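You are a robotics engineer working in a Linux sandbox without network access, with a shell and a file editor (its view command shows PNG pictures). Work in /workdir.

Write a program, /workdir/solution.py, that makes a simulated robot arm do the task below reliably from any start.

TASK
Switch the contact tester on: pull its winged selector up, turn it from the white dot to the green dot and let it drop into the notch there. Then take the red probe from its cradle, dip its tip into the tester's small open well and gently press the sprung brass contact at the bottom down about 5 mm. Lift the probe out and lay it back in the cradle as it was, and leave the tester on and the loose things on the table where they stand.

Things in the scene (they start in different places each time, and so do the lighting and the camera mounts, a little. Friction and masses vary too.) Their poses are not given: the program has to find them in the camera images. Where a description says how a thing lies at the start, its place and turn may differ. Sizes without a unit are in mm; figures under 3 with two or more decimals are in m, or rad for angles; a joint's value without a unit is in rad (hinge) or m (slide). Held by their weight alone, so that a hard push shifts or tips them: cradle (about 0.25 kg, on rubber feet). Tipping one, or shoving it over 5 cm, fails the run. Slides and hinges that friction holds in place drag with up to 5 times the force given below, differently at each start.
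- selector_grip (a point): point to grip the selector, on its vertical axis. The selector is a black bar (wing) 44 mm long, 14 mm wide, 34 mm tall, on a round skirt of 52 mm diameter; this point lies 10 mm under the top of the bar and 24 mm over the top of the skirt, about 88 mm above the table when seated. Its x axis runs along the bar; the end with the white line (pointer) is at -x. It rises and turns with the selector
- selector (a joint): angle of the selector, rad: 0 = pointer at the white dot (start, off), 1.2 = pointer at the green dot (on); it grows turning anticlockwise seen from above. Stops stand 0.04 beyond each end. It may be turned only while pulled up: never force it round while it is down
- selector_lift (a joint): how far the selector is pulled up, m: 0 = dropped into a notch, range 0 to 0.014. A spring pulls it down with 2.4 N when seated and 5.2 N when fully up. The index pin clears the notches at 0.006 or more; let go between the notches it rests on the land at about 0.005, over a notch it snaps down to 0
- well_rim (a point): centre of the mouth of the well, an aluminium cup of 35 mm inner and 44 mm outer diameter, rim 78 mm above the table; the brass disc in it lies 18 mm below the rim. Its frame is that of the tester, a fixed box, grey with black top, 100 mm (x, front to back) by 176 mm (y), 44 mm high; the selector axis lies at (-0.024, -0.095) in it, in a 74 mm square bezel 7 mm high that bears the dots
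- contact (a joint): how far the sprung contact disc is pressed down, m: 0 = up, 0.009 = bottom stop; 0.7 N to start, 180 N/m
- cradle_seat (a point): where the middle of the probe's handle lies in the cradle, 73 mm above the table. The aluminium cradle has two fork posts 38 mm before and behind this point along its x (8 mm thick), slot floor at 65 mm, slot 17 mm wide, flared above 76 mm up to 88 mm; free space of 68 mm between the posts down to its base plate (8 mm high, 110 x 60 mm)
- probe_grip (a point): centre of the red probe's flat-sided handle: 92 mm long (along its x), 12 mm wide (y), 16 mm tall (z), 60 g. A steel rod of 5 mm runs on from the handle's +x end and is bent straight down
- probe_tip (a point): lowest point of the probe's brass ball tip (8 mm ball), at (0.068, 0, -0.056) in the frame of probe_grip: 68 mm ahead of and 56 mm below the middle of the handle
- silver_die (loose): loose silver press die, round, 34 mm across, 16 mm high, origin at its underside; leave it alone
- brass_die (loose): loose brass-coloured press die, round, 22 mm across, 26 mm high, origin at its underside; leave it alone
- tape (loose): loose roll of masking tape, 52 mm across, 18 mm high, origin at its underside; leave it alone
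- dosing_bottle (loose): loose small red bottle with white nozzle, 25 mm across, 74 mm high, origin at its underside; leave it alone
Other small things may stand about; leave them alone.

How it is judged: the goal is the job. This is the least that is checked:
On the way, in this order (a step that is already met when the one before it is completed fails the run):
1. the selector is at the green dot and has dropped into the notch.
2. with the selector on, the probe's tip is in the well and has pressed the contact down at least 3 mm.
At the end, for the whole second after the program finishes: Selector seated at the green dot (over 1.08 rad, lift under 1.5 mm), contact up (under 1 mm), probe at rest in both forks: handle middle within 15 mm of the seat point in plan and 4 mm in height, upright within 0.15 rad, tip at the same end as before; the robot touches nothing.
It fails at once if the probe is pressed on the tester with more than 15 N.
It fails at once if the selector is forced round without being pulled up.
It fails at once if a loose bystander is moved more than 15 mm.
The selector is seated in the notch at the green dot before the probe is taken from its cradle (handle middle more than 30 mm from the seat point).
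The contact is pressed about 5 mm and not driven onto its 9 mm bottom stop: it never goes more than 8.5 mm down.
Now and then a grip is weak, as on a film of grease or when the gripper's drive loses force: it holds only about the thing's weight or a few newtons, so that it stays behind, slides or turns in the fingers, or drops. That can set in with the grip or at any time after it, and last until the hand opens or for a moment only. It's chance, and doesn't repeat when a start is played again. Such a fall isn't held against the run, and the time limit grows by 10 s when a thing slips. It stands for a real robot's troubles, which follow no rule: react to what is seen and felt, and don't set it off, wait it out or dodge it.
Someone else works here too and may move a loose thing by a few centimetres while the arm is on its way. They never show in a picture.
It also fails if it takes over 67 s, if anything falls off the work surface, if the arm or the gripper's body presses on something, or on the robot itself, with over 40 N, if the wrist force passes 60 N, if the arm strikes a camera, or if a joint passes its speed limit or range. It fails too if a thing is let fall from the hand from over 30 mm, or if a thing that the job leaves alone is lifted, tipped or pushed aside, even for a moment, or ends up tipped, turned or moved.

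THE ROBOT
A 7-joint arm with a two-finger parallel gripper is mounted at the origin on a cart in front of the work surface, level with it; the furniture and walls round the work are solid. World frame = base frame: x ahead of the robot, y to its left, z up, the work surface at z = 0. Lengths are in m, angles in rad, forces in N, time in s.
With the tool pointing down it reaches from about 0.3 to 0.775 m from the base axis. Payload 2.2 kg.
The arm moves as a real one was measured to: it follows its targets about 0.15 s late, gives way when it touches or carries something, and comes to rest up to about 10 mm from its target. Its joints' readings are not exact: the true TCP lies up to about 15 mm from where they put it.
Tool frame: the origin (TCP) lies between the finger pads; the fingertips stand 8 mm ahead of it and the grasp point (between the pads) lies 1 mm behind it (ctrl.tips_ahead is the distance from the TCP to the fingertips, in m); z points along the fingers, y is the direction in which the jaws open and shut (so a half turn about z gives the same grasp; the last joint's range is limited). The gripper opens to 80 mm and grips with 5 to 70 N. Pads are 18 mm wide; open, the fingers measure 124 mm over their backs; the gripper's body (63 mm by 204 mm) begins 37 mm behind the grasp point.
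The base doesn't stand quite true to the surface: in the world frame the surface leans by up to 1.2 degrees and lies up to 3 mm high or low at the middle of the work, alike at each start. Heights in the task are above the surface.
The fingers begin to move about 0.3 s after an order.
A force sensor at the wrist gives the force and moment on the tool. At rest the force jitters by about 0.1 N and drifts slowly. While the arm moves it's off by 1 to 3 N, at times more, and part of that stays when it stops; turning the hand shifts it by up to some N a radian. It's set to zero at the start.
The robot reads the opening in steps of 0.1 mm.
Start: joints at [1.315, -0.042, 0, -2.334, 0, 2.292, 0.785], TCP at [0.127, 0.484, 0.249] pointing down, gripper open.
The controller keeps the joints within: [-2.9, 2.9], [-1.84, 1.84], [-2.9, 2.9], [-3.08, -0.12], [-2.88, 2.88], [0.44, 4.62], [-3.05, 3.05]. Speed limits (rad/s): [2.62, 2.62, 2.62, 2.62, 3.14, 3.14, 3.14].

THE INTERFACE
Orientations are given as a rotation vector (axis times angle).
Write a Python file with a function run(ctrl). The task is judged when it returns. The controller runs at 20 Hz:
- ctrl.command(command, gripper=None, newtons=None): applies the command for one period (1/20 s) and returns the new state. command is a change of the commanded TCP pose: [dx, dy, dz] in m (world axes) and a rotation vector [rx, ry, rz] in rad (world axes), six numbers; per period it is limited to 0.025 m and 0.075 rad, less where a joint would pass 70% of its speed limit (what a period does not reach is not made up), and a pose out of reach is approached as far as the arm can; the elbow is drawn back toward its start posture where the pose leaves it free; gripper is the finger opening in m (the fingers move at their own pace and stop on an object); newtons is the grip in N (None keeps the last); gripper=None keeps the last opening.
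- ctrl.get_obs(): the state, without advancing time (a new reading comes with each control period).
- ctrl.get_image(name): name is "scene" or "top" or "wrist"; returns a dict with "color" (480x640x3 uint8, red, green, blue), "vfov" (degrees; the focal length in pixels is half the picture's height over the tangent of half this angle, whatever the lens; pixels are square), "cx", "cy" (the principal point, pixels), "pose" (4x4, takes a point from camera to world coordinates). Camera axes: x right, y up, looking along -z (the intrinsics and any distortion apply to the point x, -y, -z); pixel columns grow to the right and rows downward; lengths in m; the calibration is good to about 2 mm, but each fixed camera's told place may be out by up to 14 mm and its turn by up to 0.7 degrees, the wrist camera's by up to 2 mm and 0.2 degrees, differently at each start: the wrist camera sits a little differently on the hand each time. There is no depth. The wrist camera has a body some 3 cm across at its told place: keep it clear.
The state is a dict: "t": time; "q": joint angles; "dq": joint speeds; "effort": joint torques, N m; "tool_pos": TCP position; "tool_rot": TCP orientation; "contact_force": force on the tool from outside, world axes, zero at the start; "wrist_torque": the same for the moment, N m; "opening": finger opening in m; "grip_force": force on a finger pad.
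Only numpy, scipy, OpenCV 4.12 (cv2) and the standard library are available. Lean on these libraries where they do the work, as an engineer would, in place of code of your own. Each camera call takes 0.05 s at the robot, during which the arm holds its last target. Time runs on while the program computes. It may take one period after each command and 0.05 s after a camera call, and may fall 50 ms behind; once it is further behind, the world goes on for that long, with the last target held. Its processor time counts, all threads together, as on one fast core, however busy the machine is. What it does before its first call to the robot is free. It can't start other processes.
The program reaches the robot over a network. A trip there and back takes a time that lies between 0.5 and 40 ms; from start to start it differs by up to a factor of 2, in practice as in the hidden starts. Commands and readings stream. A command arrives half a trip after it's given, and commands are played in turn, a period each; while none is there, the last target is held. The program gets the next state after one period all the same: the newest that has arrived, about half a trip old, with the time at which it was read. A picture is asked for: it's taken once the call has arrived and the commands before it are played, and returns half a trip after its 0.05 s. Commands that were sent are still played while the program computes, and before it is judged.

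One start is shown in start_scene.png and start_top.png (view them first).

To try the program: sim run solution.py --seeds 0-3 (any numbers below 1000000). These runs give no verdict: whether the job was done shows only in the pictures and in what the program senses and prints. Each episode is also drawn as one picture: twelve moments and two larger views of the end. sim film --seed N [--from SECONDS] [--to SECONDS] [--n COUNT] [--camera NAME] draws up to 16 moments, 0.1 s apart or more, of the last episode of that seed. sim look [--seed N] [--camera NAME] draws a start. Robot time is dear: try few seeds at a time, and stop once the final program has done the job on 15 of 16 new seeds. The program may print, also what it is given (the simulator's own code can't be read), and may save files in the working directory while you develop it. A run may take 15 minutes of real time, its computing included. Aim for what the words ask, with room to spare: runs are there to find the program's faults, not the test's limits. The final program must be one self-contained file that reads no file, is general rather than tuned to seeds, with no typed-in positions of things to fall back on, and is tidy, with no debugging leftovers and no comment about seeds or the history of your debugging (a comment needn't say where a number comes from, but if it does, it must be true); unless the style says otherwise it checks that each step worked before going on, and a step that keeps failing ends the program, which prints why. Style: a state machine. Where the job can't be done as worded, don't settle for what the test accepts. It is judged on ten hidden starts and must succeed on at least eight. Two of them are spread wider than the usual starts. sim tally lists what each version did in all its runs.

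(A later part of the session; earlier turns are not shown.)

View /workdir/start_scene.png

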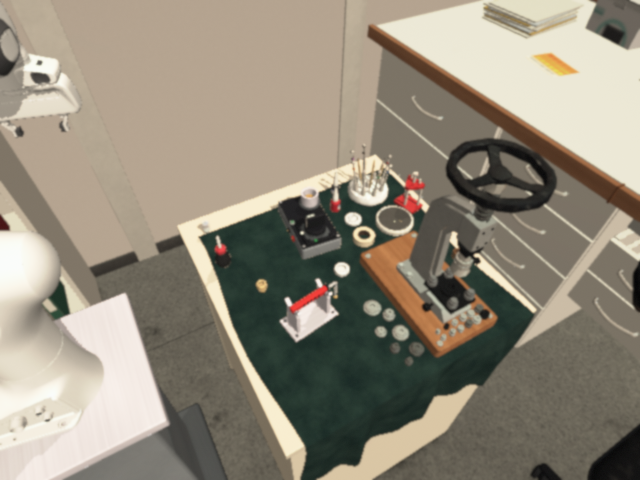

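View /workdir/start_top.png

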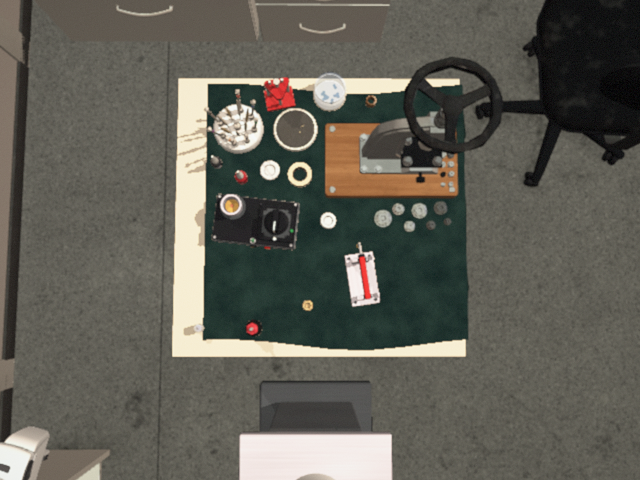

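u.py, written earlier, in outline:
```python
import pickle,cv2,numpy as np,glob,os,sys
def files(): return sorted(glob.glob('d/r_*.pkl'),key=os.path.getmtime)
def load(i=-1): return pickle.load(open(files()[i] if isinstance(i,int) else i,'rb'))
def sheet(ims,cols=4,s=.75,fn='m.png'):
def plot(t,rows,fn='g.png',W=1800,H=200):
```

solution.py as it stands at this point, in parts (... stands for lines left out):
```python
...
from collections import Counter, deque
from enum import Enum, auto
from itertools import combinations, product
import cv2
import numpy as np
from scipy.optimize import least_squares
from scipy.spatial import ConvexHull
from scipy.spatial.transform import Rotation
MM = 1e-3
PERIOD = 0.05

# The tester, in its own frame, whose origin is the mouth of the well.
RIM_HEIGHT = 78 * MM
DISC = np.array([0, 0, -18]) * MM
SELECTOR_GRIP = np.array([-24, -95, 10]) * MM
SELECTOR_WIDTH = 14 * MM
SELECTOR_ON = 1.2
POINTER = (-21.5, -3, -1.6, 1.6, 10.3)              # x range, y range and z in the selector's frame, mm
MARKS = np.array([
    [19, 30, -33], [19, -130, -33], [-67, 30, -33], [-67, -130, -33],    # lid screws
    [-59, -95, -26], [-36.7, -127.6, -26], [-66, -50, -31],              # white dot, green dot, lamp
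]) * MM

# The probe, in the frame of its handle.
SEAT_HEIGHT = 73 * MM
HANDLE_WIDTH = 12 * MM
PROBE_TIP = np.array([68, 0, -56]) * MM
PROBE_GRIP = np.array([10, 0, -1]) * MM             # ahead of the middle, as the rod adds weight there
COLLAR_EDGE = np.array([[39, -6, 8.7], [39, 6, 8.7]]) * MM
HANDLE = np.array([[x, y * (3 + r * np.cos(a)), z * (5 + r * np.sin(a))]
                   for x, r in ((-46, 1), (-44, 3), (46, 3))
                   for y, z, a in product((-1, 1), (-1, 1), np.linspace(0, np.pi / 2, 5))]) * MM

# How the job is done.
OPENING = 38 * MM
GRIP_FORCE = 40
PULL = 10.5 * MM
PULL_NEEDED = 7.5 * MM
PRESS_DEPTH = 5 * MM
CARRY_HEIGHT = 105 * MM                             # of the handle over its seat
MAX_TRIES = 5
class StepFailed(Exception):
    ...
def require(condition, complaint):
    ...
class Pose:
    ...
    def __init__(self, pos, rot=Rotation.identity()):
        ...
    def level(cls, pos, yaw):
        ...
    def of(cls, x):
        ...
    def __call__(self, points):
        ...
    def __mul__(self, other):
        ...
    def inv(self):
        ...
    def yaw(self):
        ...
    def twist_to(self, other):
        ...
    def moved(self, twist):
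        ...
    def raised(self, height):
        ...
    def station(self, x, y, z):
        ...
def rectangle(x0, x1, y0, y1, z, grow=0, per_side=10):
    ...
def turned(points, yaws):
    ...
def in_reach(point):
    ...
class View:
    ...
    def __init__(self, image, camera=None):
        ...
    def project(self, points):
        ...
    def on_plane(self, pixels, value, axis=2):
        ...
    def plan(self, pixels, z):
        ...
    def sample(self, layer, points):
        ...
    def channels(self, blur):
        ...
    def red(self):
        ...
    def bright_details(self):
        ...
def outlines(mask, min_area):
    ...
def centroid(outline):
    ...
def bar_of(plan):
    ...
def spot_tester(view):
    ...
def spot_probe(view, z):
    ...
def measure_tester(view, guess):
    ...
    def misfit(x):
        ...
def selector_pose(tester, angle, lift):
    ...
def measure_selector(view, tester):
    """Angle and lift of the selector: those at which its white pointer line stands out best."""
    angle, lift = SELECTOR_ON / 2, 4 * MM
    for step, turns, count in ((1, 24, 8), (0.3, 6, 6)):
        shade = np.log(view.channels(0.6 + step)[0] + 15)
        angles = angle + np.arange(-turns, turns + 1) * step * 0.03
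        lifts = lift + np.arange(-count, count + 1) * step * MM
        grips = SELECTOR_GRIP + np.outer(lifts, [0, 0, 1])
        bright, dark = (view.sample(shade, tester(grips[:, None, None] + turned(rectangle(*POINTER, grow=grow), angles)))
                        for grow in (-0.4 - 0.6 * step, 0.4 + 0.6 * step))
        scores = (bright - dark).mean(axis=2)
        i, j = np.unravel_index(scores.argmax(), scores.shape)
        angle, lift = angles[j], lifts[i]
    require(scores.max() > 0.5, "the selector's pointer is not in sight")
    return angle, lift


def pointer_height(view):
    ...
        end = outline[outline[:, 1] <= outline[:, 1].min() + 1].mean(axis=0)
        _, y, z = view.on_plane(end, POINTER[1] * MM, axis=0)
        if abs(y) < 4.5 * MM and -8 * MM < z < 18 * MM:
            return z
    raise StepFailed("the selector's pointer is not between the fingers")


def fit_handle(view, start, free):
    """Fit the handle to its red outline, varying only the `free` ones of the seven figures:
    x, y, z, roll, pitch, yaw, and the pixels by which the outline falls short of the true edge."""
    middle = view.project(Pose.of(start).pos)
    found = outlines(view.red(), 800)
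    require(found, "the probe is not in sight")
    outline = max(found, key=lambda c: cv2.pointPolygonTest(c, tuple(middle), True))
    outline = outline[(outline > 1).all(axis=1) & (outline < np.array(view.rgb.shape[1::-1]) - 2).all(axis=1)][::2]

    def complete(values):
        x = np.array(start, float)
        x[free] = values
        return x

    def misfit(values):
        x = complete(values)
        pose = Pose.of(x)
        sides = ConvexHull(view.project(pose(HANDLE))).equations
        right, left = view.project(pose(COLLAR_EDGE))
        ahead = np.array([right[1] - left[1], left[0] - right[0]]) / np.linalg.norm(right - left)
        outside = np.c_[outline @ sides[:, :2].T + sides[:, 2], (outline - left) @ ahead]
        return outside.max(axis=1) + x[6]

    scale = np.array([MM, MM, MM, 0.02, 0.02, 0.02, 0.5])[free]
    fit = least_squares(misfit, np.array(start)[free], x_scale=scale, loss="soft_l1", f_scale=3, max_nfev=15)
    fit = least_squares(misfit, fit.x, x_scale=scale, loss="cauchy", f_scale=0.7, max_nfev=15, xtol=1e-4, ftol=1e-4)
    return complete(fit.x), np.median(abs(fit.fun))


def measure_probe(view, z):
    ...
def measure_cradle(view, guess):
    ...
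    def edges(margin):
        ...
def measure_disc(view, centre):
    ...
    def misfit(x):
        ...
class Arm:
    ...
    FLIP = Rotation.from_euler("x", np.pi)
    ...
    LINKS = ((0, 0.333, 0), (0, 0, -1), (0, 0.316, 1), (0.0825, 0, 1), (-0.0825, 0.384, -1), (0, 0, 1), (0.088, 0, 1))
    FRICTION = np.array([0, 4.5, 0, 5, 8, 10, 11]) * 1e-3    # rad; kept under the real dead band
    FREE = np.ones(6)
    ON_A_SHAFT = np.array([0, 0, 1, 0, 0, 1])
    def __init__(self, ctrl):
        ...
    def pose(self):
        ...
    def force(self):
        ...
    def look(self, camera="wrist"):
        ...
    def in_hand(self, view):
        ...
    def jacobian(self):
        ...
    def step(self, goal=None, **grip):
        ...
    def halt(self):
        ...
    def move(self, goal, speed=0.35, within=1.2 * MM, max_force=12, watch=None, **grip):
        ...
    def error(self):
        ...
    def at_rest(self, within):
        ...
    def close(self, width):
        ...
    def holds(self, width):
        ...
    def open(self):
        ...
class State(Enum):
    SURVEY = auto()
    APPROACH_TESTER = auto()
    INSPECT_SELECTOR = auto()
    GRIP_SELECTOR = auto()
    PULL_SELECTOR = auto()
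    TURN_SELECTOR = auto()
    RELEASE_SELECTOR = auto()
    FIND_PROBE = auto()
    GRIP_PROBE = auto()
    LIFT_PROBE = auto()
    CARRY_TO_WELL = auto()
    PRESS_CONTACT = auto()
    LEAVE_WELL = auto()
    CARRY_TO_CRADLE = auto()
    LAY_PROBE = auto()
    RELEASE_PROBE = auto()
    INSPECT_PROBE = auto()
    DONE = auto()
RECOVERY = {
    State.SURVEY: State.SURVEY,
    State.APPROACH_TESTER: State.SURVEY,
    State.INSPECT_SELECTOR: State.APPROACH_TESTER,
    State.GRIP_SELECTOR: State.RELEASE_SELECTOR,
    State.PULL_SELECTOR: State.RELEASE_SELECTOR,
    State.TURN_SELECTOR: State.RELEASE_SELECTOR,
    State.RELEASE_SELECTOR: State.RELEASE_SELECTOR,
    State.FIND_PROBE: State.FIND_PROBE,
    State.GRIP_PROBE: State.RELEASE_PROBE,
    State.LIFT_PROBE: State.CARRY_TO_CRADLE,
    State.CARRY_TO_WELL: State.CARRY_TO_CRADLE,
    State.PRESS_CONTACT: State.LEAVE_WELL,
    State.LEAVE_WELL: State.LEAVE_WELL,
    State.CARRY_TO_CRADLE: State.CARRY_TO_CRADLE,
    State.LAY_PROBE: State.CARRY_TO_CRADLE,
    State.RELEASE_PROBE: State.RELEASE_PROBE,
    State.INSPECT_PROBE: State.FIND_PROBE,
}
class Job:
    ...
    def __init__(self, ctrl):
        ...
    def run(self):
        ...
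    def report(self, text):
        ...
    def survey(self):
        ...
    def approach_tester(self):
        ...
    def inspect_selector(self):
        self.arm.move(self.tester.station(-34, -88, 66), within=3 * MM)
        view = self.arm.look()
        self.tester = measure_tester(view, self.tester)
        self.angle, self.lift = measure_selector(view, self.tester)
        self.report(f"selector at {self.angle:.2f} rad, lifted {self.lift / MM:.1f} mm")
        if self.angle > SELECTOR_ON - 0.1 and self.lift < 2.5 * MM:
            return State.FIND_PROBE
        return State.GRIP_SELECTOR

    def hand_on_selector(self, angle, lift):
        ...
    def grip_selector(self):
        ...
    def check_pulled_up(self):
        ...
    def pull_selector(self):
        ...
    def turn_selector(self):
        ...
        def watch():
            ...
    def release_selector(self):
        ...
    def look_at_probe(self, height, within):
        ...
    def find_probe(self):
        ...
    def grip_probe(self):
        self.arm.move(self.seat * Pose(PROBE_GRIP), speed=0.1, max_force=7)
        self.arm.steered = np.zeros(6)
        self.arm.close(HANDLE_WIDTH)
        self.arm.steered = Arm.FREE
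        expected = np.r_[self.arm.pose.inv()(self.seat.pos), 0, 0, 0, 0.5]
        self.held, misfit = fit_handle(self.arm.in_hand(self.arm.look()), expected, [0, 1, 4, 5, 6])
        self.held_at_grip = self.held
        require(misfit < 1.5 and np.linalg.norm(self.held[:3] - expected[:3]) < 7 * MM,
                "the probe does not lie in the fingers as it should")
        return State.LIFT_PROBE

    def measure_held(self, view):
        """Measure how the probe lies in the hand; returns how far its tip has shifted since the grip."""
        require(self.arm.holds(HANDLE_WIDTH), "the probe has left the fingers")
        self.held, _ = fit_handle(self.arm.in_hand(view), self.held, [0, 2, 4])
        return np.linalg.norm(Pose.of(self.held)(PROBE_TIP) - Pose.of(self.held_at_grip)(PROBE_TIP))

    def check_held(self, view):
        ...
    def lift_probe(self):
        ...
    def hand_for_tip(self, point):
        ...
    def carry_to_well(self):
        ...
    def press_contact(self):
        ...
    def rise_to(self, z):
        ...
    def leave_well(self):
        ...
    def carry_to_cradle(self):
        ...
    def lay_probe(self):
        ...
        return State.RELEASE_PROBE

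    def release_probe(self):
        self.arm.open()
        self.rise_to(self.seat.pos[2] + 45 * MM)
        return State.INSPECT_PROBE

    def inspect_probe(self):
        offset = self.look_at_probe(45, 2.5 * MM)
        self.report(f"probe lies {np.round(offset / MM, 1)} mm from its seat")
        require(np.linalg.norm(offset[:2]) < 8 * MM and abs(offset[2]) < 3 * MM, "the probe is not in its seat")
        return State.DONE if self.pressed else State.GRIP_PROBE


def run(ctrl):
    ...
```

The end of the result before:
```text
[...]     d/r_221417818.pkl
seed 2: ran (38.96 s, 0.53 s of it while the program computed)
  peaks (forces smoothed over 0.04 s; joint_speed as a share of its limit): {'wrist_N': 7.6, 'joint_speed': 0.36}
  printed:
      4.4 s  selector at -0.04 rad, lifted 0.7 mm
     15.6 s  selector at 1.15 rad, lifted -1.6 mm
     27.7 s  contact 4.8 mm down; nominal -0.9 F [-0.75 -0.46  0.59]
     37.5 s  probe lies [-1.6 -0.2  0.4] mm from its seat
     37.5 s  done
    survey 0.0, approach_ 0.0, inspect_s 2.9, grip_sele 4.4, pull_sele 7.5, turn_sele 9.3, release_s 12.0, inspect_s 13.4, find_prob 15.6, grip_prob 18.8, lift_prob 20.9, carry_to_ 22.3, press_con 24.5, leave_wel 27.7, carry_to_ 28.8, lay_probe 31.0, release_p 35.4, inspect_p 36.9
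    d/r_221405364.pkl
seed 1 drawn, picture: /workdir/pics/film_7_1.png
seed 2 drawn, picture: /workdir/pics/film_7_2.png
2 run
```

```bash
cd /workdir; cat > cal.py <<'E'
from u import *
import solution as S
from solution import *
D=[]
for f in files()[1:]:
  L,I=load(f)
  for i in I:
    if i['state'] in('inspect_selector','approach_tester'):
      v=View(i);T=measure_tester(v,Pose.of(i['tester']));sp=[]
      for o in outlines(v.bright_details(),20):
        p=v.plan(o,T(MARKS[0])[2])/MM;r=cv2.minEnclosingCircle(p)[1]
        if 1.5<r<7 and cv2.contourArea(p)>.80*np.pi*r*r: sp.append(centroid(o))
      sp=np.array(sp);g=np.linalg.norm(v.project(T(MARKS))[:,None]-sp,axis=2);ok=g.min(1)<6
      D.append((f,v,T,np.flatnonzero(ok),sp[g.argmin(1)[ok]]))
D=D[::2];print(len(D),np.bincount(np.concatenate([d[3] for d in D])))
F=sorted({d[0] for d in D})
def marks(x):
  a,b,zs,r,zd,lx,ly,lz,cx,cy=x
  return np.array([[cx+a,cy+b,zs],[cx+a,cy-b,zs],[cx-a,cy+b,zs],[cx-a,cy-b,zs],[-24-r,-95,zd],[-24-r*np.cos(1.2),-95-r*np.sin(1.2),zd],[lx,ly,lz]])*MM
def res(x):
  M=marks(x[:10]);P=x[10:].reshape(-1,6);o=[]
  for (f,v,T,k,px),p in zip(D,P):
    o.append((v.project(Pose.of(p*MM)(M[k]))-px).ravel());m=P[[d[0]==f for d in D]].mean(0);o.append((p-m)*[.5,.5,.8,.1,.1,.1])
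  return np.concatenate(o+[[x[2]+33]])
x0=np.r_[43,80,-33,35,-26,-66,-50,-31,-24,-50,np.concatenate([np.r_[d[2].pos,d[2].rot.as_euler('xyz')]*1e3 for d in D])]
s=least_squares(res,x0,loss='soft_l1',f_scale=.3,max_nfev=25);print(s.x[:10],np.median(abs(s.fun)));print(s.x[10:].reshape(-1,6))
M=marks(s.x[:10])
for (f,v,T,k,px),p in list(zip(D,s.x[10:].reshape(-1,6)))[::2]:print(k,(v.project(Pose.of(p*MM)(M[k]))-px).ravel())
E
python3 cal.py
python3 -c "
from u import *
from solution import *
L,I=load(-2);L2,I2=load(-1);O=[]
for I in (I,I2):
 J=[i for i in I if i['state'] in('find_probe','grip_probe')][:3]
 for i in J:
  v=View(i);P=Pose.level(J[2]['seat'][:3],J[2]['seat'][3]);c=cv2.resize(i['color'][60:480,290:480,::-1],None,fx=3,fy=3,interpolation=cv2.INTER_CUBIC);print(i['seat']*1e3,i['obs']['tool_pos']*1e3)
  f=lambda p:((v.project(P(p))-[290,60])*3+1).round().astype(np.int32)
  cv2.polylines(c,[cv2.convexHull(f(HANDLE)),f(COLLAR_EDGE),f(np.array([[46,0,0],[68,0,0],[68,0,-52]])*MM)],False,(255,255,0));O.append(c)
sheet(O[:3]+O[5:],4,1)"
```

View /workdir/m.png

```text
13 [ 6 13  9  2  8 13 13]
[ 43.39  80.53 -33.    35.67 -27.21 -66.61 -49.58 -32.17 -24.46 -49.32] 0.0587891051994518
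[[ 579.39 -104.44   81.33  -19.46   -3.6   188.5 ]
 [ 578.81 -105.09   81.43  -22.49   -2.37  188.65]
 [ 578.76 -105.23   81.33  -23.4    -3.28  188.91]
 [ 578.76 -105.23   81.25  -24.53   -3.95  188.7 ]
 [ 578.76 -105.24   81.25  -24.49   -4.21  188.85]
 [ 597.74  151.41   83.87  -15.28  -28.13 -152.86]
 [ 597.49  151.34   83.95  -15.02  -27.81 -151.84]
 [ 597.53  151.37   83.9   -15.59  -27.64 -152.13]
 [ 597.56  151.2    83.81  -15.53  -28.39 -152.1 ]
 [ 597.53  151.16   83.79  -15.37  -28.43 -151.94]
 [ 598.04  151.04   83.32  -14.79  -19.38 -154.8 ]
 [ 597.82  151.08   83.45  -14.7   -18.87 -153.72]
 [ 578.56 -104.49   81.26  -29.25   -4.91  190.35]]
[0 1 2 3 4 5 6] [-0.06  0.18  0.07 -0.06  0.12 -0.22  0.02  0.55  0.09  2.75 -0.2  -0.76 -0.01 -0.17]
[0 1 2 4 5 6] [-0.09 -0.02 -0.16  0.11 -0.02 -0.33  0.4   2.86 -0.04 -0.43  0.07  0.06]
[0 1 4 5 6] [-0.05 -0.15 -0.07  0.1   0.35  2.58 -0.18 -0.53  0.06  0.01]
[1 2 4 5 6] [ 0.05 -0.01  0.04 -0.06  0.22  2.71 -0.29 -0.21 -0.06 -0.08]
[1 2 4 5 6] [ 0.07 -0.02 -0.02  0.01  0.16  2.68 -0.27 -0.19 -0.   -0.11]
[1 2 5 6] [ 0.1   0.04  0.04  0.01 -0.05 -0.21 -0.11  0.17]
[0 1 5 6] [ 0.01  0.02  0.04  0.01 -0.01 -0.03 -0.04  0.01]
[ 475.85 -148.86   79.61 -307.16] [ 488.42 -152.06  166.42]
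[ 471.22 -159.19   81.94 -308.35] [ 484.21 -162.42  125.71]
[ 470.62 -158.57   80.06 -306.21] [ 481.01 -161.38   78.98]
[572.4   63.9   78.22 -76.43] [582.48  63.94 167.19]
[592.05  42.92  83.   -58.84] [605.03  43.8  129.05]
[591.72  42.8   81.7  -57.67] [601.79  42.25  79.85]
```

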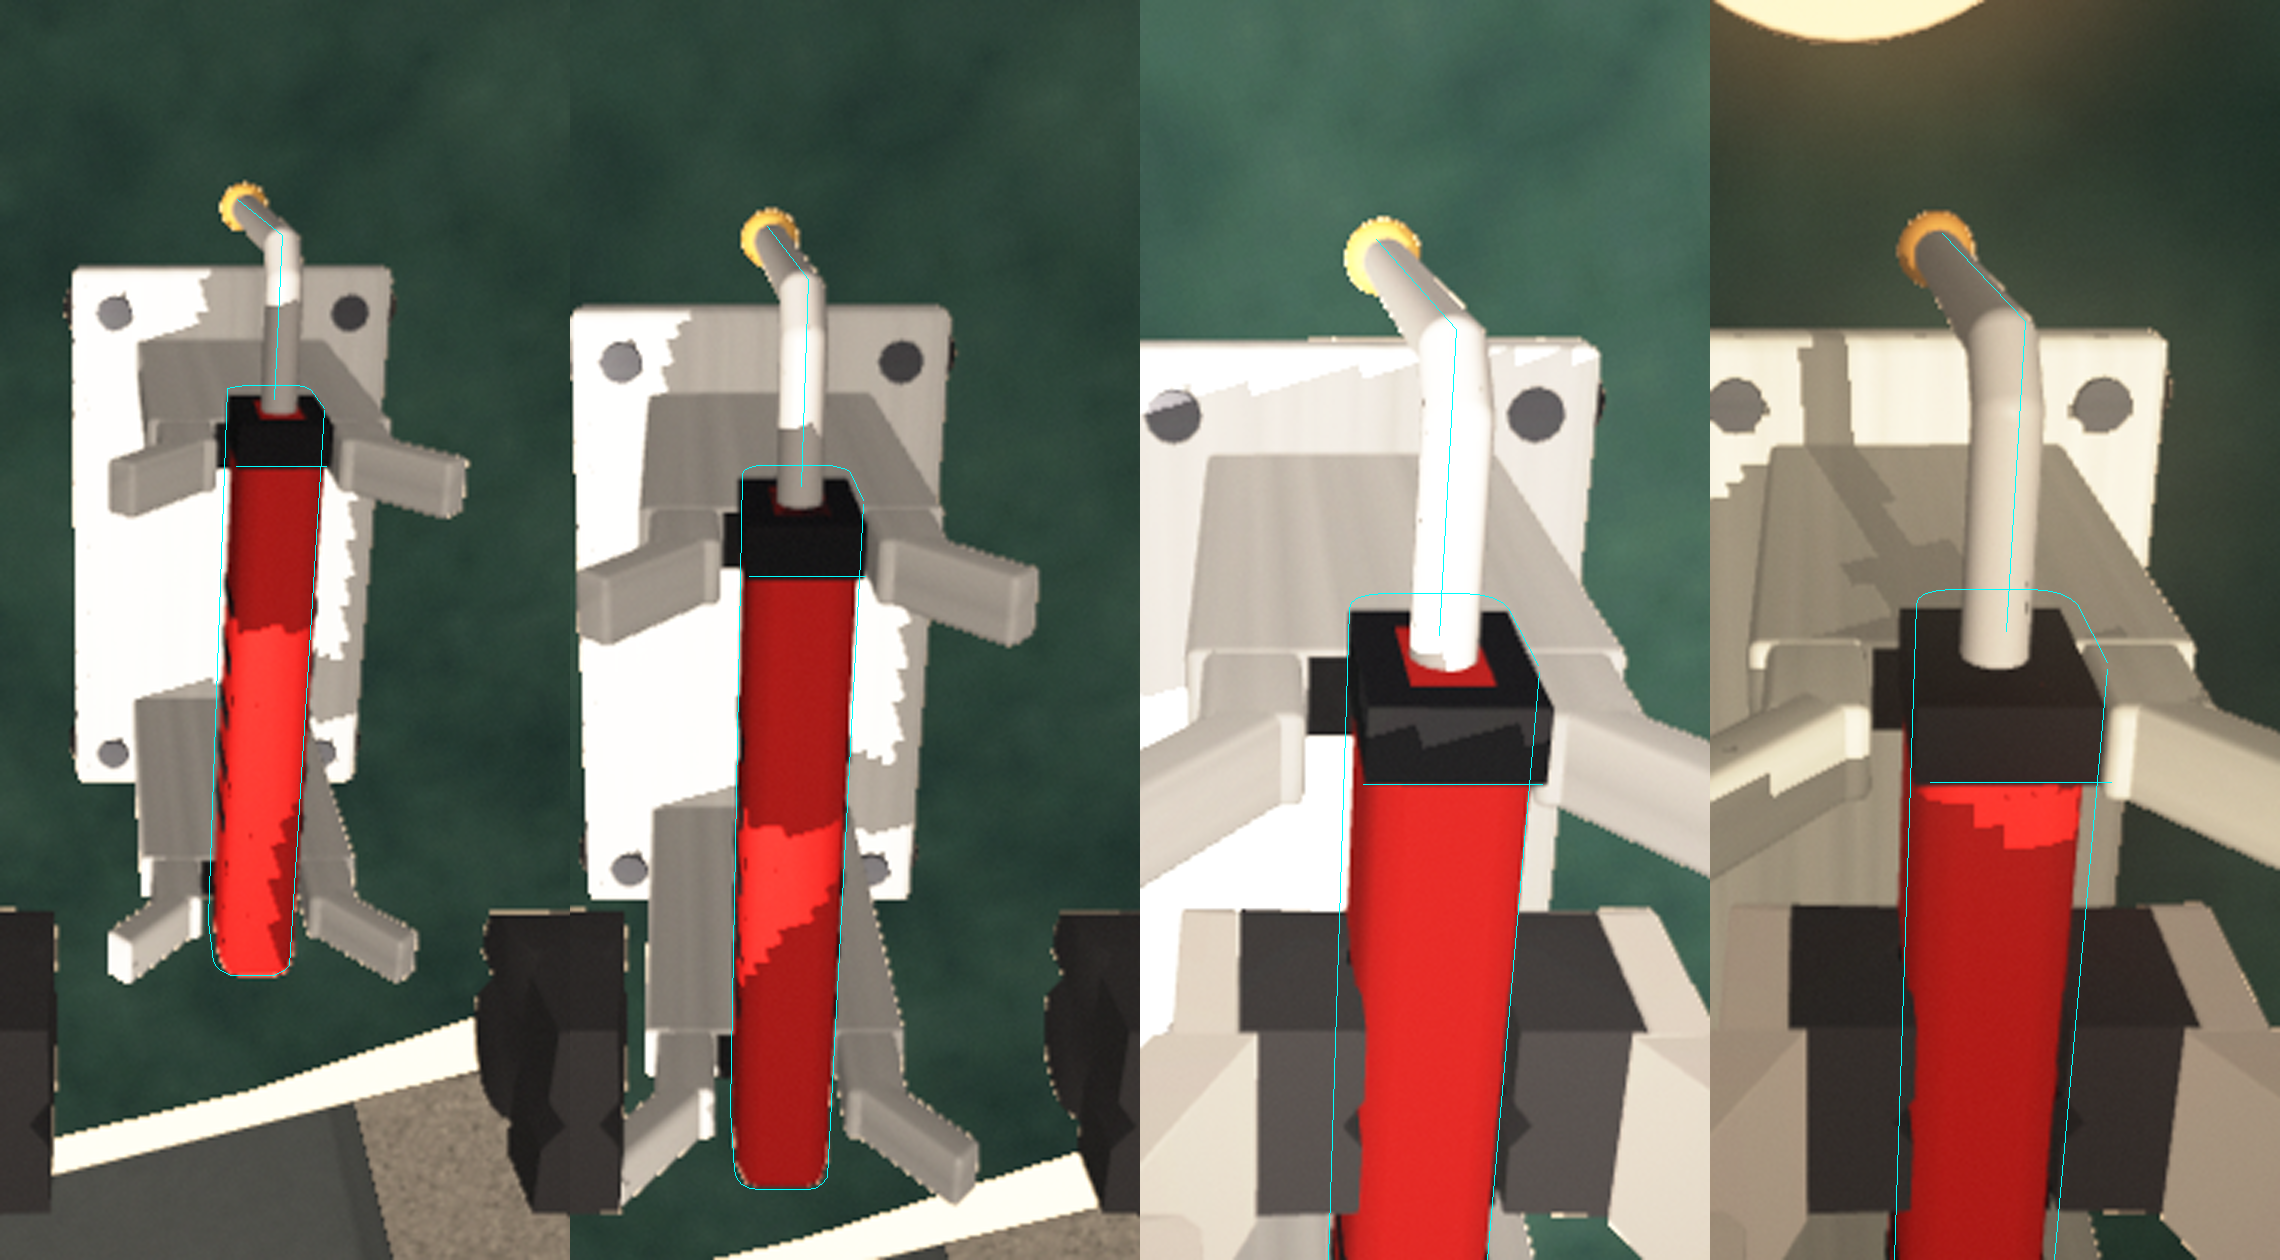

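```bash
cd /workdir; cat > cal2.py <<'E'
from u import *
from solution import *
for f in files()[-2:]:
  L,I=load(f);J=[i for i in I if i['state'] in('find_probe','grip_probe')][:3];P=Pose.level(J[2]['seat'][:3],J[2]['seat'][3]);ln={k:[] for k in('ball','collar','rear')}
  for i in J:
    v=View(i);v=View(i,P.inv()*v.camera);r,g,b=v.channels(.5)
    pb=v.project(np.array([68,0,-52])*MM);m=(b<.62*r)&(r>90);yy,xx=np.nonzero(m);k=np.hypot(xx-pb[0],yy-pb[1])<25
    c,rad=cv2.minEnclosingCircle(np.c_[xx,yy][k].astype(np.float32));px={'ball':np.array(c)}
    red=r-np.maximum(g,b)
    for n,p,sg in(('collar',[39,0,8],1),('rear',[-46,0,6],-1)):
      q=v.project(np.array(p)*MM).round().astype(int)
      if q[1]>470: continue
      pr=red[q[1]-7*sg:q[1]+8*sg:sg,q[0]-4:q[0]+5].mean(1);t=np.interp((pr[0]+pr[-3])/2,np.maximum.accumulate(pr),np.arange(15));px[n]=np.array([q[0],q[1]+sg*(t-7)])
    for n,p in px.items():
      a,bb=v.on_plane(p,0.)*1e3,v.on_plane(p,-.001)*1e3;ln[n].append((a,a-bb))
    print('ball r',rad*1e3*((np.array([68,0,-52])*MM-v.eye)@v.axes[:,2])/v.focal)
  for n,l in ln.items():
    A=np.array([[1,-d[0]] for a,d in l]);y=np.array([a[0] for a,d in l]);s=np.linalg.lstsq(A,y,rcond=None)[0]
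    print(n,s,'res',A@s-y,'x at z=0',y,'slope',-A[:,1])
  for i in I:
    if i['state']=='carry_to_cradle':
      v=View(i);print([(z,(P.inv()(c.pos)*1e3).round(1)) for z in(0,-4) for c in [measure_cradle(v,P.raised(z*MM))]])
  print('tester',[i['tester'] for i in I][-1]*1e3, 'probe',P.pos*1e3,'grip z',J[2]['obs']['tool_pos']*1e3,'press z',[i['obs']['tool_pos']*1e3 for i in I if i['state']=='press_contact'])
E
python3 cal2.py
```

```text
ball r 4.26403286580186
ball r 4.192525183968454
ball r 4.025772869877824
ball [ 67.8  -39.45] res [-0.01  0.02 -0.01] x at z=0 [71.64 72.16 72.72] slope [0.1  0.11 0.12]
collar [38.25  7.55] res [-0.05  0.07 -0.02] x at z=0 [35.97 35.18 33.77] slope [0.31 0.4  0.6 ]
rear [-48.31   3.55] res [0. 0.] x at z=0 [-51.23 -52.11] slope [0.82 1.07]
[(0, array([-1.4, -1.7,  0. ])), (-4, array([-2.7, -1.7, -4. ]))]
tester [ 597.75  150.3    85.06    6.75  -25.48 -157.17] probe [ 470.62 -158.57   80.06] grip z [ 481.01 -161.38   78.98] press z [array([540.63, 169.71, 144.83]), array([540.44, 170.35, 119.8 ])]
ball r 4.567943932993791
ball r 4.236259667960397
ball r 4.141447467452279
ball [ 67.08 -46.96] res [ 0.02 -0.13  0.12] x at z=0 [65.95 71.95 72.6 ] slope [-0.02  0.1   0.12]
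collar [38.73  8.67] res [-0.02  0.03 -0.02] x at z=0 [37.5  35.41 33.57] slope [0.14 0.38 0.6 ]
rear [-46.44   5.27] res [0. 0.] x at z=0 [-49.92 -51.96] slope [0.66 1.05]
[(0, array([ 0.1, -2. ,  0. ])), (-4, array([-0.7, -1.6, -4. ]))]
[(0, array([-0.3, -2.3,  0. ])), (-4, array([-1.5, -2. , -4. ]))]
tester [ 578.93 -105.75   82.98   -3.95   -7.44  186.48] probe [591.72  42.8   81.7 ] grip z [601.79  42.25  79.85] press z [array([ 517.57, -103.53,  139.72]), array([ 517.48, -101.19,  116.6 ])]
```

```bash
cd /workdir; python3 - <<'E'
s=open('solution.py').read()
s=s.replace('[[39, -6, 8.7], [39, 6, 8.7]]','[[40.4, -6, 8.7], [40.4, 6, 8.7]]').replace('np.array([10, 0, -1]) * MM ','np.array([10, 0, -2]) * MM ')
s=s.replace('''def fit_handle(view, start, free):''','''def fit_handle(view, start, free, gripped=False):''')
s=s.replace('''    outline = outline[(outline > 1).all(axis=1) & (outline < np.array(view.rgb.shape[1::-1]) - 2).all(axis=1)][::2]
''','''    usable = ((outline > 1) & (outline < np.array(view.rgb.shape[1::-1]) - 2)).all(axis=1)
    if gripped:    # the left finger hides the left edge, along which the outline runs downward
        usable &= np.roll(outline[:, 1], -3) <= np.roll(outline[:, 1], 3) + 1
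    outline = outline[usable][::2]
''')
s=s.replace('''0, 0, 0, 0.5]
        self.held, misfit = fit_handle(self.arm.in_hand(self.arm.look()), expected, [0, 1, 4, 5, 6])''','''0, 0, 0, 0.7]
        self.held, misfit = fit_handle(self.arm.in_hand(self.arm.look()), expected, [0, 1, 5], gripped=True)''').replace('self.held, [0, 2, 4])','self.held, [0, 2, 4], gripped=True)')
s=s.replace('''        shade = np.log(view.channels(0.6 + step)[0] + 15)
        angles = angle + np.arange(-turns, turns + 1) * step * 0.03
        lifts = lift + np.arange(-count, count + 1) * step * MM
        grips = SELECTOR_GRIP + np.outer(lifts, [0, 0, 1])
''','''        shade = np.log(view.channels(0.6 + step)[0] + 15)
        angles = angle + np.arange(-turns, turns + 1) * step * 0.03
        lifts = lift + np.arange(-count, count + 1) * step * MM
        grips = SELECTOR_GRIP + np.array(list(product([0], np.linspace(-0.8, 0.8, 5) * MM, lifts)))
''').replace("angle, lift = angles[j], lifts[i]","angle, lift = angles[j], grips[i, 2] - SELECTOR_GRIP[2]").replace('(0.3, 6, 6)','(0.3, 8, 8)')
s=s.replace('''    [19, 30, -33], [19, -130, -33], [-67, 30, -33], [-67, -130, -33],    # lid screws
    [-59, -95, -26], [-36.7, -127.6, -26], [-66, -50, -31],              # white dot, green dot, lamp
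''','''    [19.2, 30.2, -33], [19.2, -130.2, -33], [-67.2, 30.2, -33], [-67.2, -130.2, -33],    # lid screws
    [-36.7, -128.5, -27], [-66, -50.2, -32],                                             # green dot, lamp
''')
open('solution.py','w').write(s)
E
cat > t5.py <<'E'
from u import *
from solution import *
H=lambda o:Pose(o['tool_pos'],Rotation.from_rotvec(o['tool_rot'])*Arm.FLIP)
for f in files()[-2:]:
  L,I=load(f);mount=H(I[0]['obs']).inv()*View(I[0]).camera
  for i in I:
    v=View(i);s=i['state']
    if s[:9] in('inspect_s','approach_'):
      T=measure_tester(v,Pose.of(i['tester']));print(s,T.pos*1e3,T.rot.as_euler('xyz')*1e3,np.array(measure_selector(v,T))*1e3)
    if s in('find_probe','inspect_probe'): P=measure_probe(v,i['seat'][2]);print(s,P.pos*1e3,P.yaw)
    if s=='grip_probe':
      e=np.r_[H(i['obs']).inv()(P.pos),0,0,0,.7];h,m=fit_handle(View(i,mount),e,[0,1,5],True);print(s,e[:3]*1e3,h*1e3,m)
    if s[:4] in('lift','carr','pres','lay_'):
      h,m=fit_handle(View(i,mount),h,[0,2,4],True);print(s,h*1e3,round(m,2),Pose.of(h)(PROBE_TIP)*1e3,((H(i['obs'])*Pose.of(h))(PROBE_TIP)-T(DISC))*1e3 if s[0]=='p' else '')
E
python3 t5.py
```

```text
approach_tester [598.37 150.94  84.17] [  -5.21  -11.27 -157.78] [ 0.  -0.4]
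inspect_selector [597.63 151.49  84.25] [  -7.47  -18.01 -154.55] [ 9. -1.]
inspect_selector [598.17 151.01  83.67] [  -8.13   -7.75 -156.47] [1251.     1.3]
find_probe [ 468.68 -158.92   78.71] -0.3083649478367868
find_probe [ 468.16 -158.1    77.58] -0.3062108495959281
grip_probe [-13.25  -0.78  -1.38] [-13.43  -1.05  -1.38   0.     0.    -1.62 700.  ] 0.22238282824406497
lift_probe [-13.34  -1.05  -1.53   0.    -5.6   -1.62 700.  ] 0.21 [ 54.97  -1.16 -57.15] 
carry_to_well [-13.24  -1.05  -1.53   0.    -8.99  -1.62 700.  ] 0.22 [ 55.26  -1.16 -56.92] 
press_contact [-13.14  -1.05  -1.65   0.   -14.05  -1.62 700.  ] 0.22 [ 55.64  -1.16 -56.69] [-4.85  0.92 22.59]
press_contact [-13.11  -1.05  -1.66   0.   -16.    -1.62 700.  ] 0.26 [ 55.77  -1.16 -56.57] [-5.07  1.31 -2.39]
carry_to_cradle [-13.29  -1.05  -1.7    0.   -10.23  -1.62 700.  ] 0.21 [ 55.28  -1.16 -57.  ] 
lay_probe [-13.29  -1.05  -1.58   0.    -7.87  -1.62 700.  ] 0.21 [ 55.15  -1.16 -57.04] 
inspect_probe [ 464.72 -158.99   78.04] -0.31577216211189213
approach_tester [ 579.12 -104.21   82.76] [-11.97  -3.04 187.34] [ 0.  -0.3]
inspect_selector [ 578.63 -104.77   82.43] [-14.26  -1.75 187.86] [-9.  -0.3]
inspect_selector [ 578.61 -104.9    82.28] [-17.8   -2.1  188.24] [1239.     0.3]
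find_probe [590.04  42.4   79.78] -0.05889928681680898
find_probe [589.24  42.62  79.2 ] -0.0576935938415674
grip_probe [-12.55  -0.35  -0.64] [-13.     0.32  -0.64   0.     0.    -0.85 700.  ] 0.19474784208894103
inspect_probe [589.31  42.41  79.35] -0.059601430050928876
grip_probe [-12.62  -0.37  -0.33] [-13.06   0.38  -0.33   0.     0.    -1.96 700.  ] 0.21916728501116722
inspect_probe [589.08  42.21  79.18] -0.06047608865306532
grip_probe [-12.59  -0.62  -0.24] [-12.99   0.33  -0.24   0.     0.    -0.69 700.  ] 0.19240022044290295
lift_probe [-12.86   0.33  -0.37   0.    -6.13  -0.69 700.  ] 0.22 [ 55.48   0.28 -55.95] 
carry_to_well [-12.82   0.33  -0.42   0.    -8.39  -0.69 700.  ] 0.22 [ 55.65   0.28 -55.85] 
press_contact [-12.91   0.33  -0.4    0.    -5.49  -0.69 700.  ] 0.23 [ 55.4    0.28 -56.03] [-5.77 -1.57 19.46]
press_contact [-12.89   0.33  -0.37   0.    -5.42  -0.69 700.  ] 0.21 [ 55.42   0.28 -56.  ] [-5.9   0.98 -3.68]
carry_to_cradle [-12.85   0.33  -0.37   0.    -6.58  -0.69 700.  ] 0.24 [ 55.52   0.28 -55.92] 
lay_probe [-13.02   0.33  -0.29   0.    -0.01  -0.69 700.  ] 0.21 [ 54.98   0.28 -56.29] 
carry_to_cradle [-12.95   0.33  -0.34   0.    -3.02  -0.69 700.  ] 0.23 [ 55.22   0.28 -56.14] 
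lay_probe [-13.01   0.33  -0.27   0.     0.11  -0.69 700.  ] 0.22 [ 54.98   0.28 -56.28] 
inspect_probe [586.68  40.64  79.27] -0.07654126909195424
```

```bash
cd /workdir; python3 - <<'E'
s=open('solution.py').read()
s=s.replace('[[40.4, -6, 8.7], [40.4, 6, 8.7]]','[[40, -6, 8.7], [40, 6, 8.7]]')
s=s.replace('''        self.angle, self.lift = measure_selector(view, self.tester)
        self.report(f"selector at {self.angle:.2f} rad, lifted {self.lift / MM:.1f} mm")
        if self.angle > SELECTOR_ON - 0.1 and self.lift < 2.5 * MM:
            return State.FIND_PROBE
''','''        angle, lift = measure_selector(view, self.tester)
        self.report(f"selector at {angle:.2f} rad, lifted {lift / MM:.1f} mm")
        seated = lift < LAND / 2
        if seated and angle > SELECTOR_ON - 0.1:
            return State.FIND_PROBE
        self.angle, self.lift = (0.0, 0.0) if seated and angle < 0.1 else (angle, LAND)
''').replace('''SELECTOR_ON = 1.2
''','''SELECTOR_ON = 1.2
LAND = 5 * MM                                       # the selector's lift between the notches
''')
s=s.replace('''(0, 0.0)''','(0.0, 0.0)')
open('solution.py','w').write(s)
E
cat solution.py rec.py > dev.py; sim run dev.py --seeds 3-7
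```

```text
seed 3: ran (37.77 s, 0.64 s of it while the program computed)
  peaks (forces smoothed over 0.04 s; joint_speed as a share of its limit): {'wrist_N': 5.6, 'joint_speed': 0.35}
  printed:
      4.3 s  selector at 0.00 rad, lifted 0.3 mm
     15.9 s  selector at 1.24 rad, lifted 0.3 mm
     26.3 s  contact -0.3 mm down; nominal -1.4 F [ 0.12 -0.01 -0.5 ]
     27.4 s  contact 2.0 mm down; nominal 1.3 F [ 0.35 -0.27  0.37]
     28.3 s  contact 4.4 mm down; nominal 3.6 F [ 0.39 -0.18  0.66]
     36.2 s  probe lies [ 0.2 -0.4  0.4] mm from its seat
     36.2 s  done
    survey 0.0, approach_ 0.0, inspect_s 3.3, grip_sele 4.3, pull_sele 7.9, turn_sele 9.9, release_s 12.4, inspect_s 13.8, find_prob 15.9, grip_prob 19.0, lift_prob 21.0, carry_to_ 22.4, press_con 23.9, leave_wel 28.3, carry_to_ 29.5, lay_probe 31.1, release_p 34.3, inspect_p 35.7
    d/r_221581189.pkl
seed 4: ran (40.34 s, 0.57 s of it while the program computed)
  peaks (forces smoothed over 0.04 s; joint_speed as a share of its limit): {'wrist_N': 5.58, 'joint_speed': 0.37}
  printed:
      3.9 s  selector at 0.01 rad, lifted 0.0 mm
     15.1 s  selector at 1.21 rad, lifted 0.1 mm
     27.2 s  contact 0.5 mm down; nominal -1.7 F [-0.26  0.88  0.13]
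     28.3 s  contact 3.5 mm down; nominal 1.0 F [0.06 0.52 0.51]
     29.0 s  contact 4.6 mm down; nominal 1.8 F [-0.1   0.73  0.69]
     38.8 s  probe lies [ 0.2 -0.9  0.1] mm from its seat
     38.8 s  done
    survey 0.0, approach_ 0.0, inspect_s 2.9, grip_sele 3.9, pull_sele 7.0, turn_sele 8.9, release_s 11.5, inspect_s 12.9, find_prob 15.1, grip_prob 18.2, lift_prob 20.9, carry_to_ 22.2, press_con 24.5, leave_wel 29.0, carry_to_ 30.1, lay_probe 33.0, release_p 36.9, inspect_p 38.4
    d/r_221587351.pkl
seed 5: ran (39.3 s, 0.47 s of it while the program computed)
  peaks (forces smoothed over 0.04 s; joint_speed as a share of its limit): {'wrist_N': 8.2, 'joint_speed': 0.35}
  printed:
      4.9 s  selector at -0.01 rad, lifted -0.3 mm
     15.8 s  selector at 1.23 rad, lifted 0.7 mm
     26.9 s  contact 0.2 mm down; nominal -1.7 F [ 0.47 -0.23 -0.08]
     28.1 s  contact 2.1 mm down; nominal 1.7 F [ 0.73 -0.5   0.56]
     29.2 s  contact 4.5 mm down; nominal 4.0 F [ 0.56 -0.52  0.89]
     37.8 s  probe lies [ 0.5 -1.3  0.2] mm from its seat
     37.8 s  done
    survey 0.0, approach_ 0.0, inspect_s 3.5, grip_sele 4.9, pull_sele 7.9, turn_sele 9.8, release_s 12.3, inspect_s 13.7, find_prob 15.8, grip_prob 19.0, lift_prob 21.0, carry_to_ 22.4, press_con 24.3, leave_wel 29.2, carry_to_ 30.3, lay_probe 32.4, release_p 35.8, inspect_p 37.3
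    d/r_221585748.pkl
seed 6: ran (56.28 s, 0.73 s of it while the program computed)
  peaks (forces smoothed over 0.04 s; joint_speed as a share of its limit): {'wrist_N': 5.62, 'joint_speed': 0.38}
  printed:
      3.7 s  selector at -0.01 rad, lifted -0.3 mm
     14.8 s  selector at 1.21 rad, lifted 0.1 mm
     25.4 s  contact 0.2 mm down; nominal -1.6 F [ 0.45  0.   -0.15]
     26.5 s  contact 0.3 mm down; nominal -0.6 F [ 0.16 -0.41 -0.28]
     27.4 s  PRESS_CONTACT failed: the probe's tip shifted 7 mm in the grip
     36.5 s  probe lies [-0.4  0.3 -0. ] mm from its seat
     44.6 s  contact 0.2 mm down; nominal -1.7 F [ 0.3  -0.31 -0.43]
     45.7 s  contact 2.2 mm down; nominal 1.1 F [0.19 0.01 0.53]
     46.5 s  contact 4.9 mm down; nominal 3.4 F [ 0.07 -0.52  0.88]
     54.8 s  probe lies [-0.5 -0.4 -0.3] mm from its seat
     54.8 s  done
    survey 0.0, approach_ 0.0, inspect_s 2.7, grip_sele 3.7, pull_sele 6.6, turn_sele 8.5, release_s 11.1, inspect_s 12.5, find_prob 14.8, grip_prob 17.5, lift_prob 19.7, carry_to_ 21.1, press_con 23.0, leave_wel 27.4, carry_to_ 28.5, lay_probe 30.6, release_p 34.2, inspect_p 35.7, grip_prob 36.5, lift_prob 39.0, carry_to_ 40.4, press_con 42.4, leave_wel 46.5, carry_to_ 47.6, lay_probe 49.6, release_p 53.0, inspect_p 54.4
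    d/r_221612027.pkl
seed 7: ran (45.38 s, 0.41 s of it while the program computed)
  peaks (forces smoothed over 0.04 s; joint_speed as a share of its limit): {'wrist_N': 5.73, 'joint_speed': 0.44}
  printed:
      3.3 s  APPROACH_TESTER failed: the marks on the tester are not in sight
     11.5 s  selector at 0.01 rad, lifted -1.0 mm
     22.4 s  selector at 1.23 rad, lifted 0.0 mm
     33.7 s  contact -0.1 mm down; nominal -1.5 F [-0.14 -0.57 -0.66]
     34.7 s  contact 2.0 mm down; nominal 1.1 F [ 0.14 -0.23  0.22]
     35.7 s  contact 5.1 mm down; nominal 3.6 F [-0.18 -0.41  0.67]
     44.0 s  probe lies [-0.7 -0.3 -1.3] mm from its seat
     44.0 s  done
    survey 0.0, approach_ 0.0, survey 3.3, approach_ 7.2, inspect_s 10.5, grip_sele 11.5, pull_sele 14.4, turn_sele 16.3, release_s 18.8, inspect_s 20.2, find_prob 22.4, grip_prob 25.8, lift_prob 28.0, carry_to_ 29.4, press_con 31.3, leave_wel 35.7, carry_to_ 36.9, lay_probe 38.8, release_p 42.0, inspect_p 43.4
    d/r_221645916.pkl
seed 3 drawn, picture: /workdir/pics/film_12_3.png
seed 4 drawn, picture: /workdir/pics/film_12_4.png
seed 5 drawn, picture: /workdir/pics/film_12_5.png
seed 6 drawn, picture: /workdir/pics/film_12_6.png
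seed 7 drawn, picture: /workdir/pics/film_12_7.png
5 run
```

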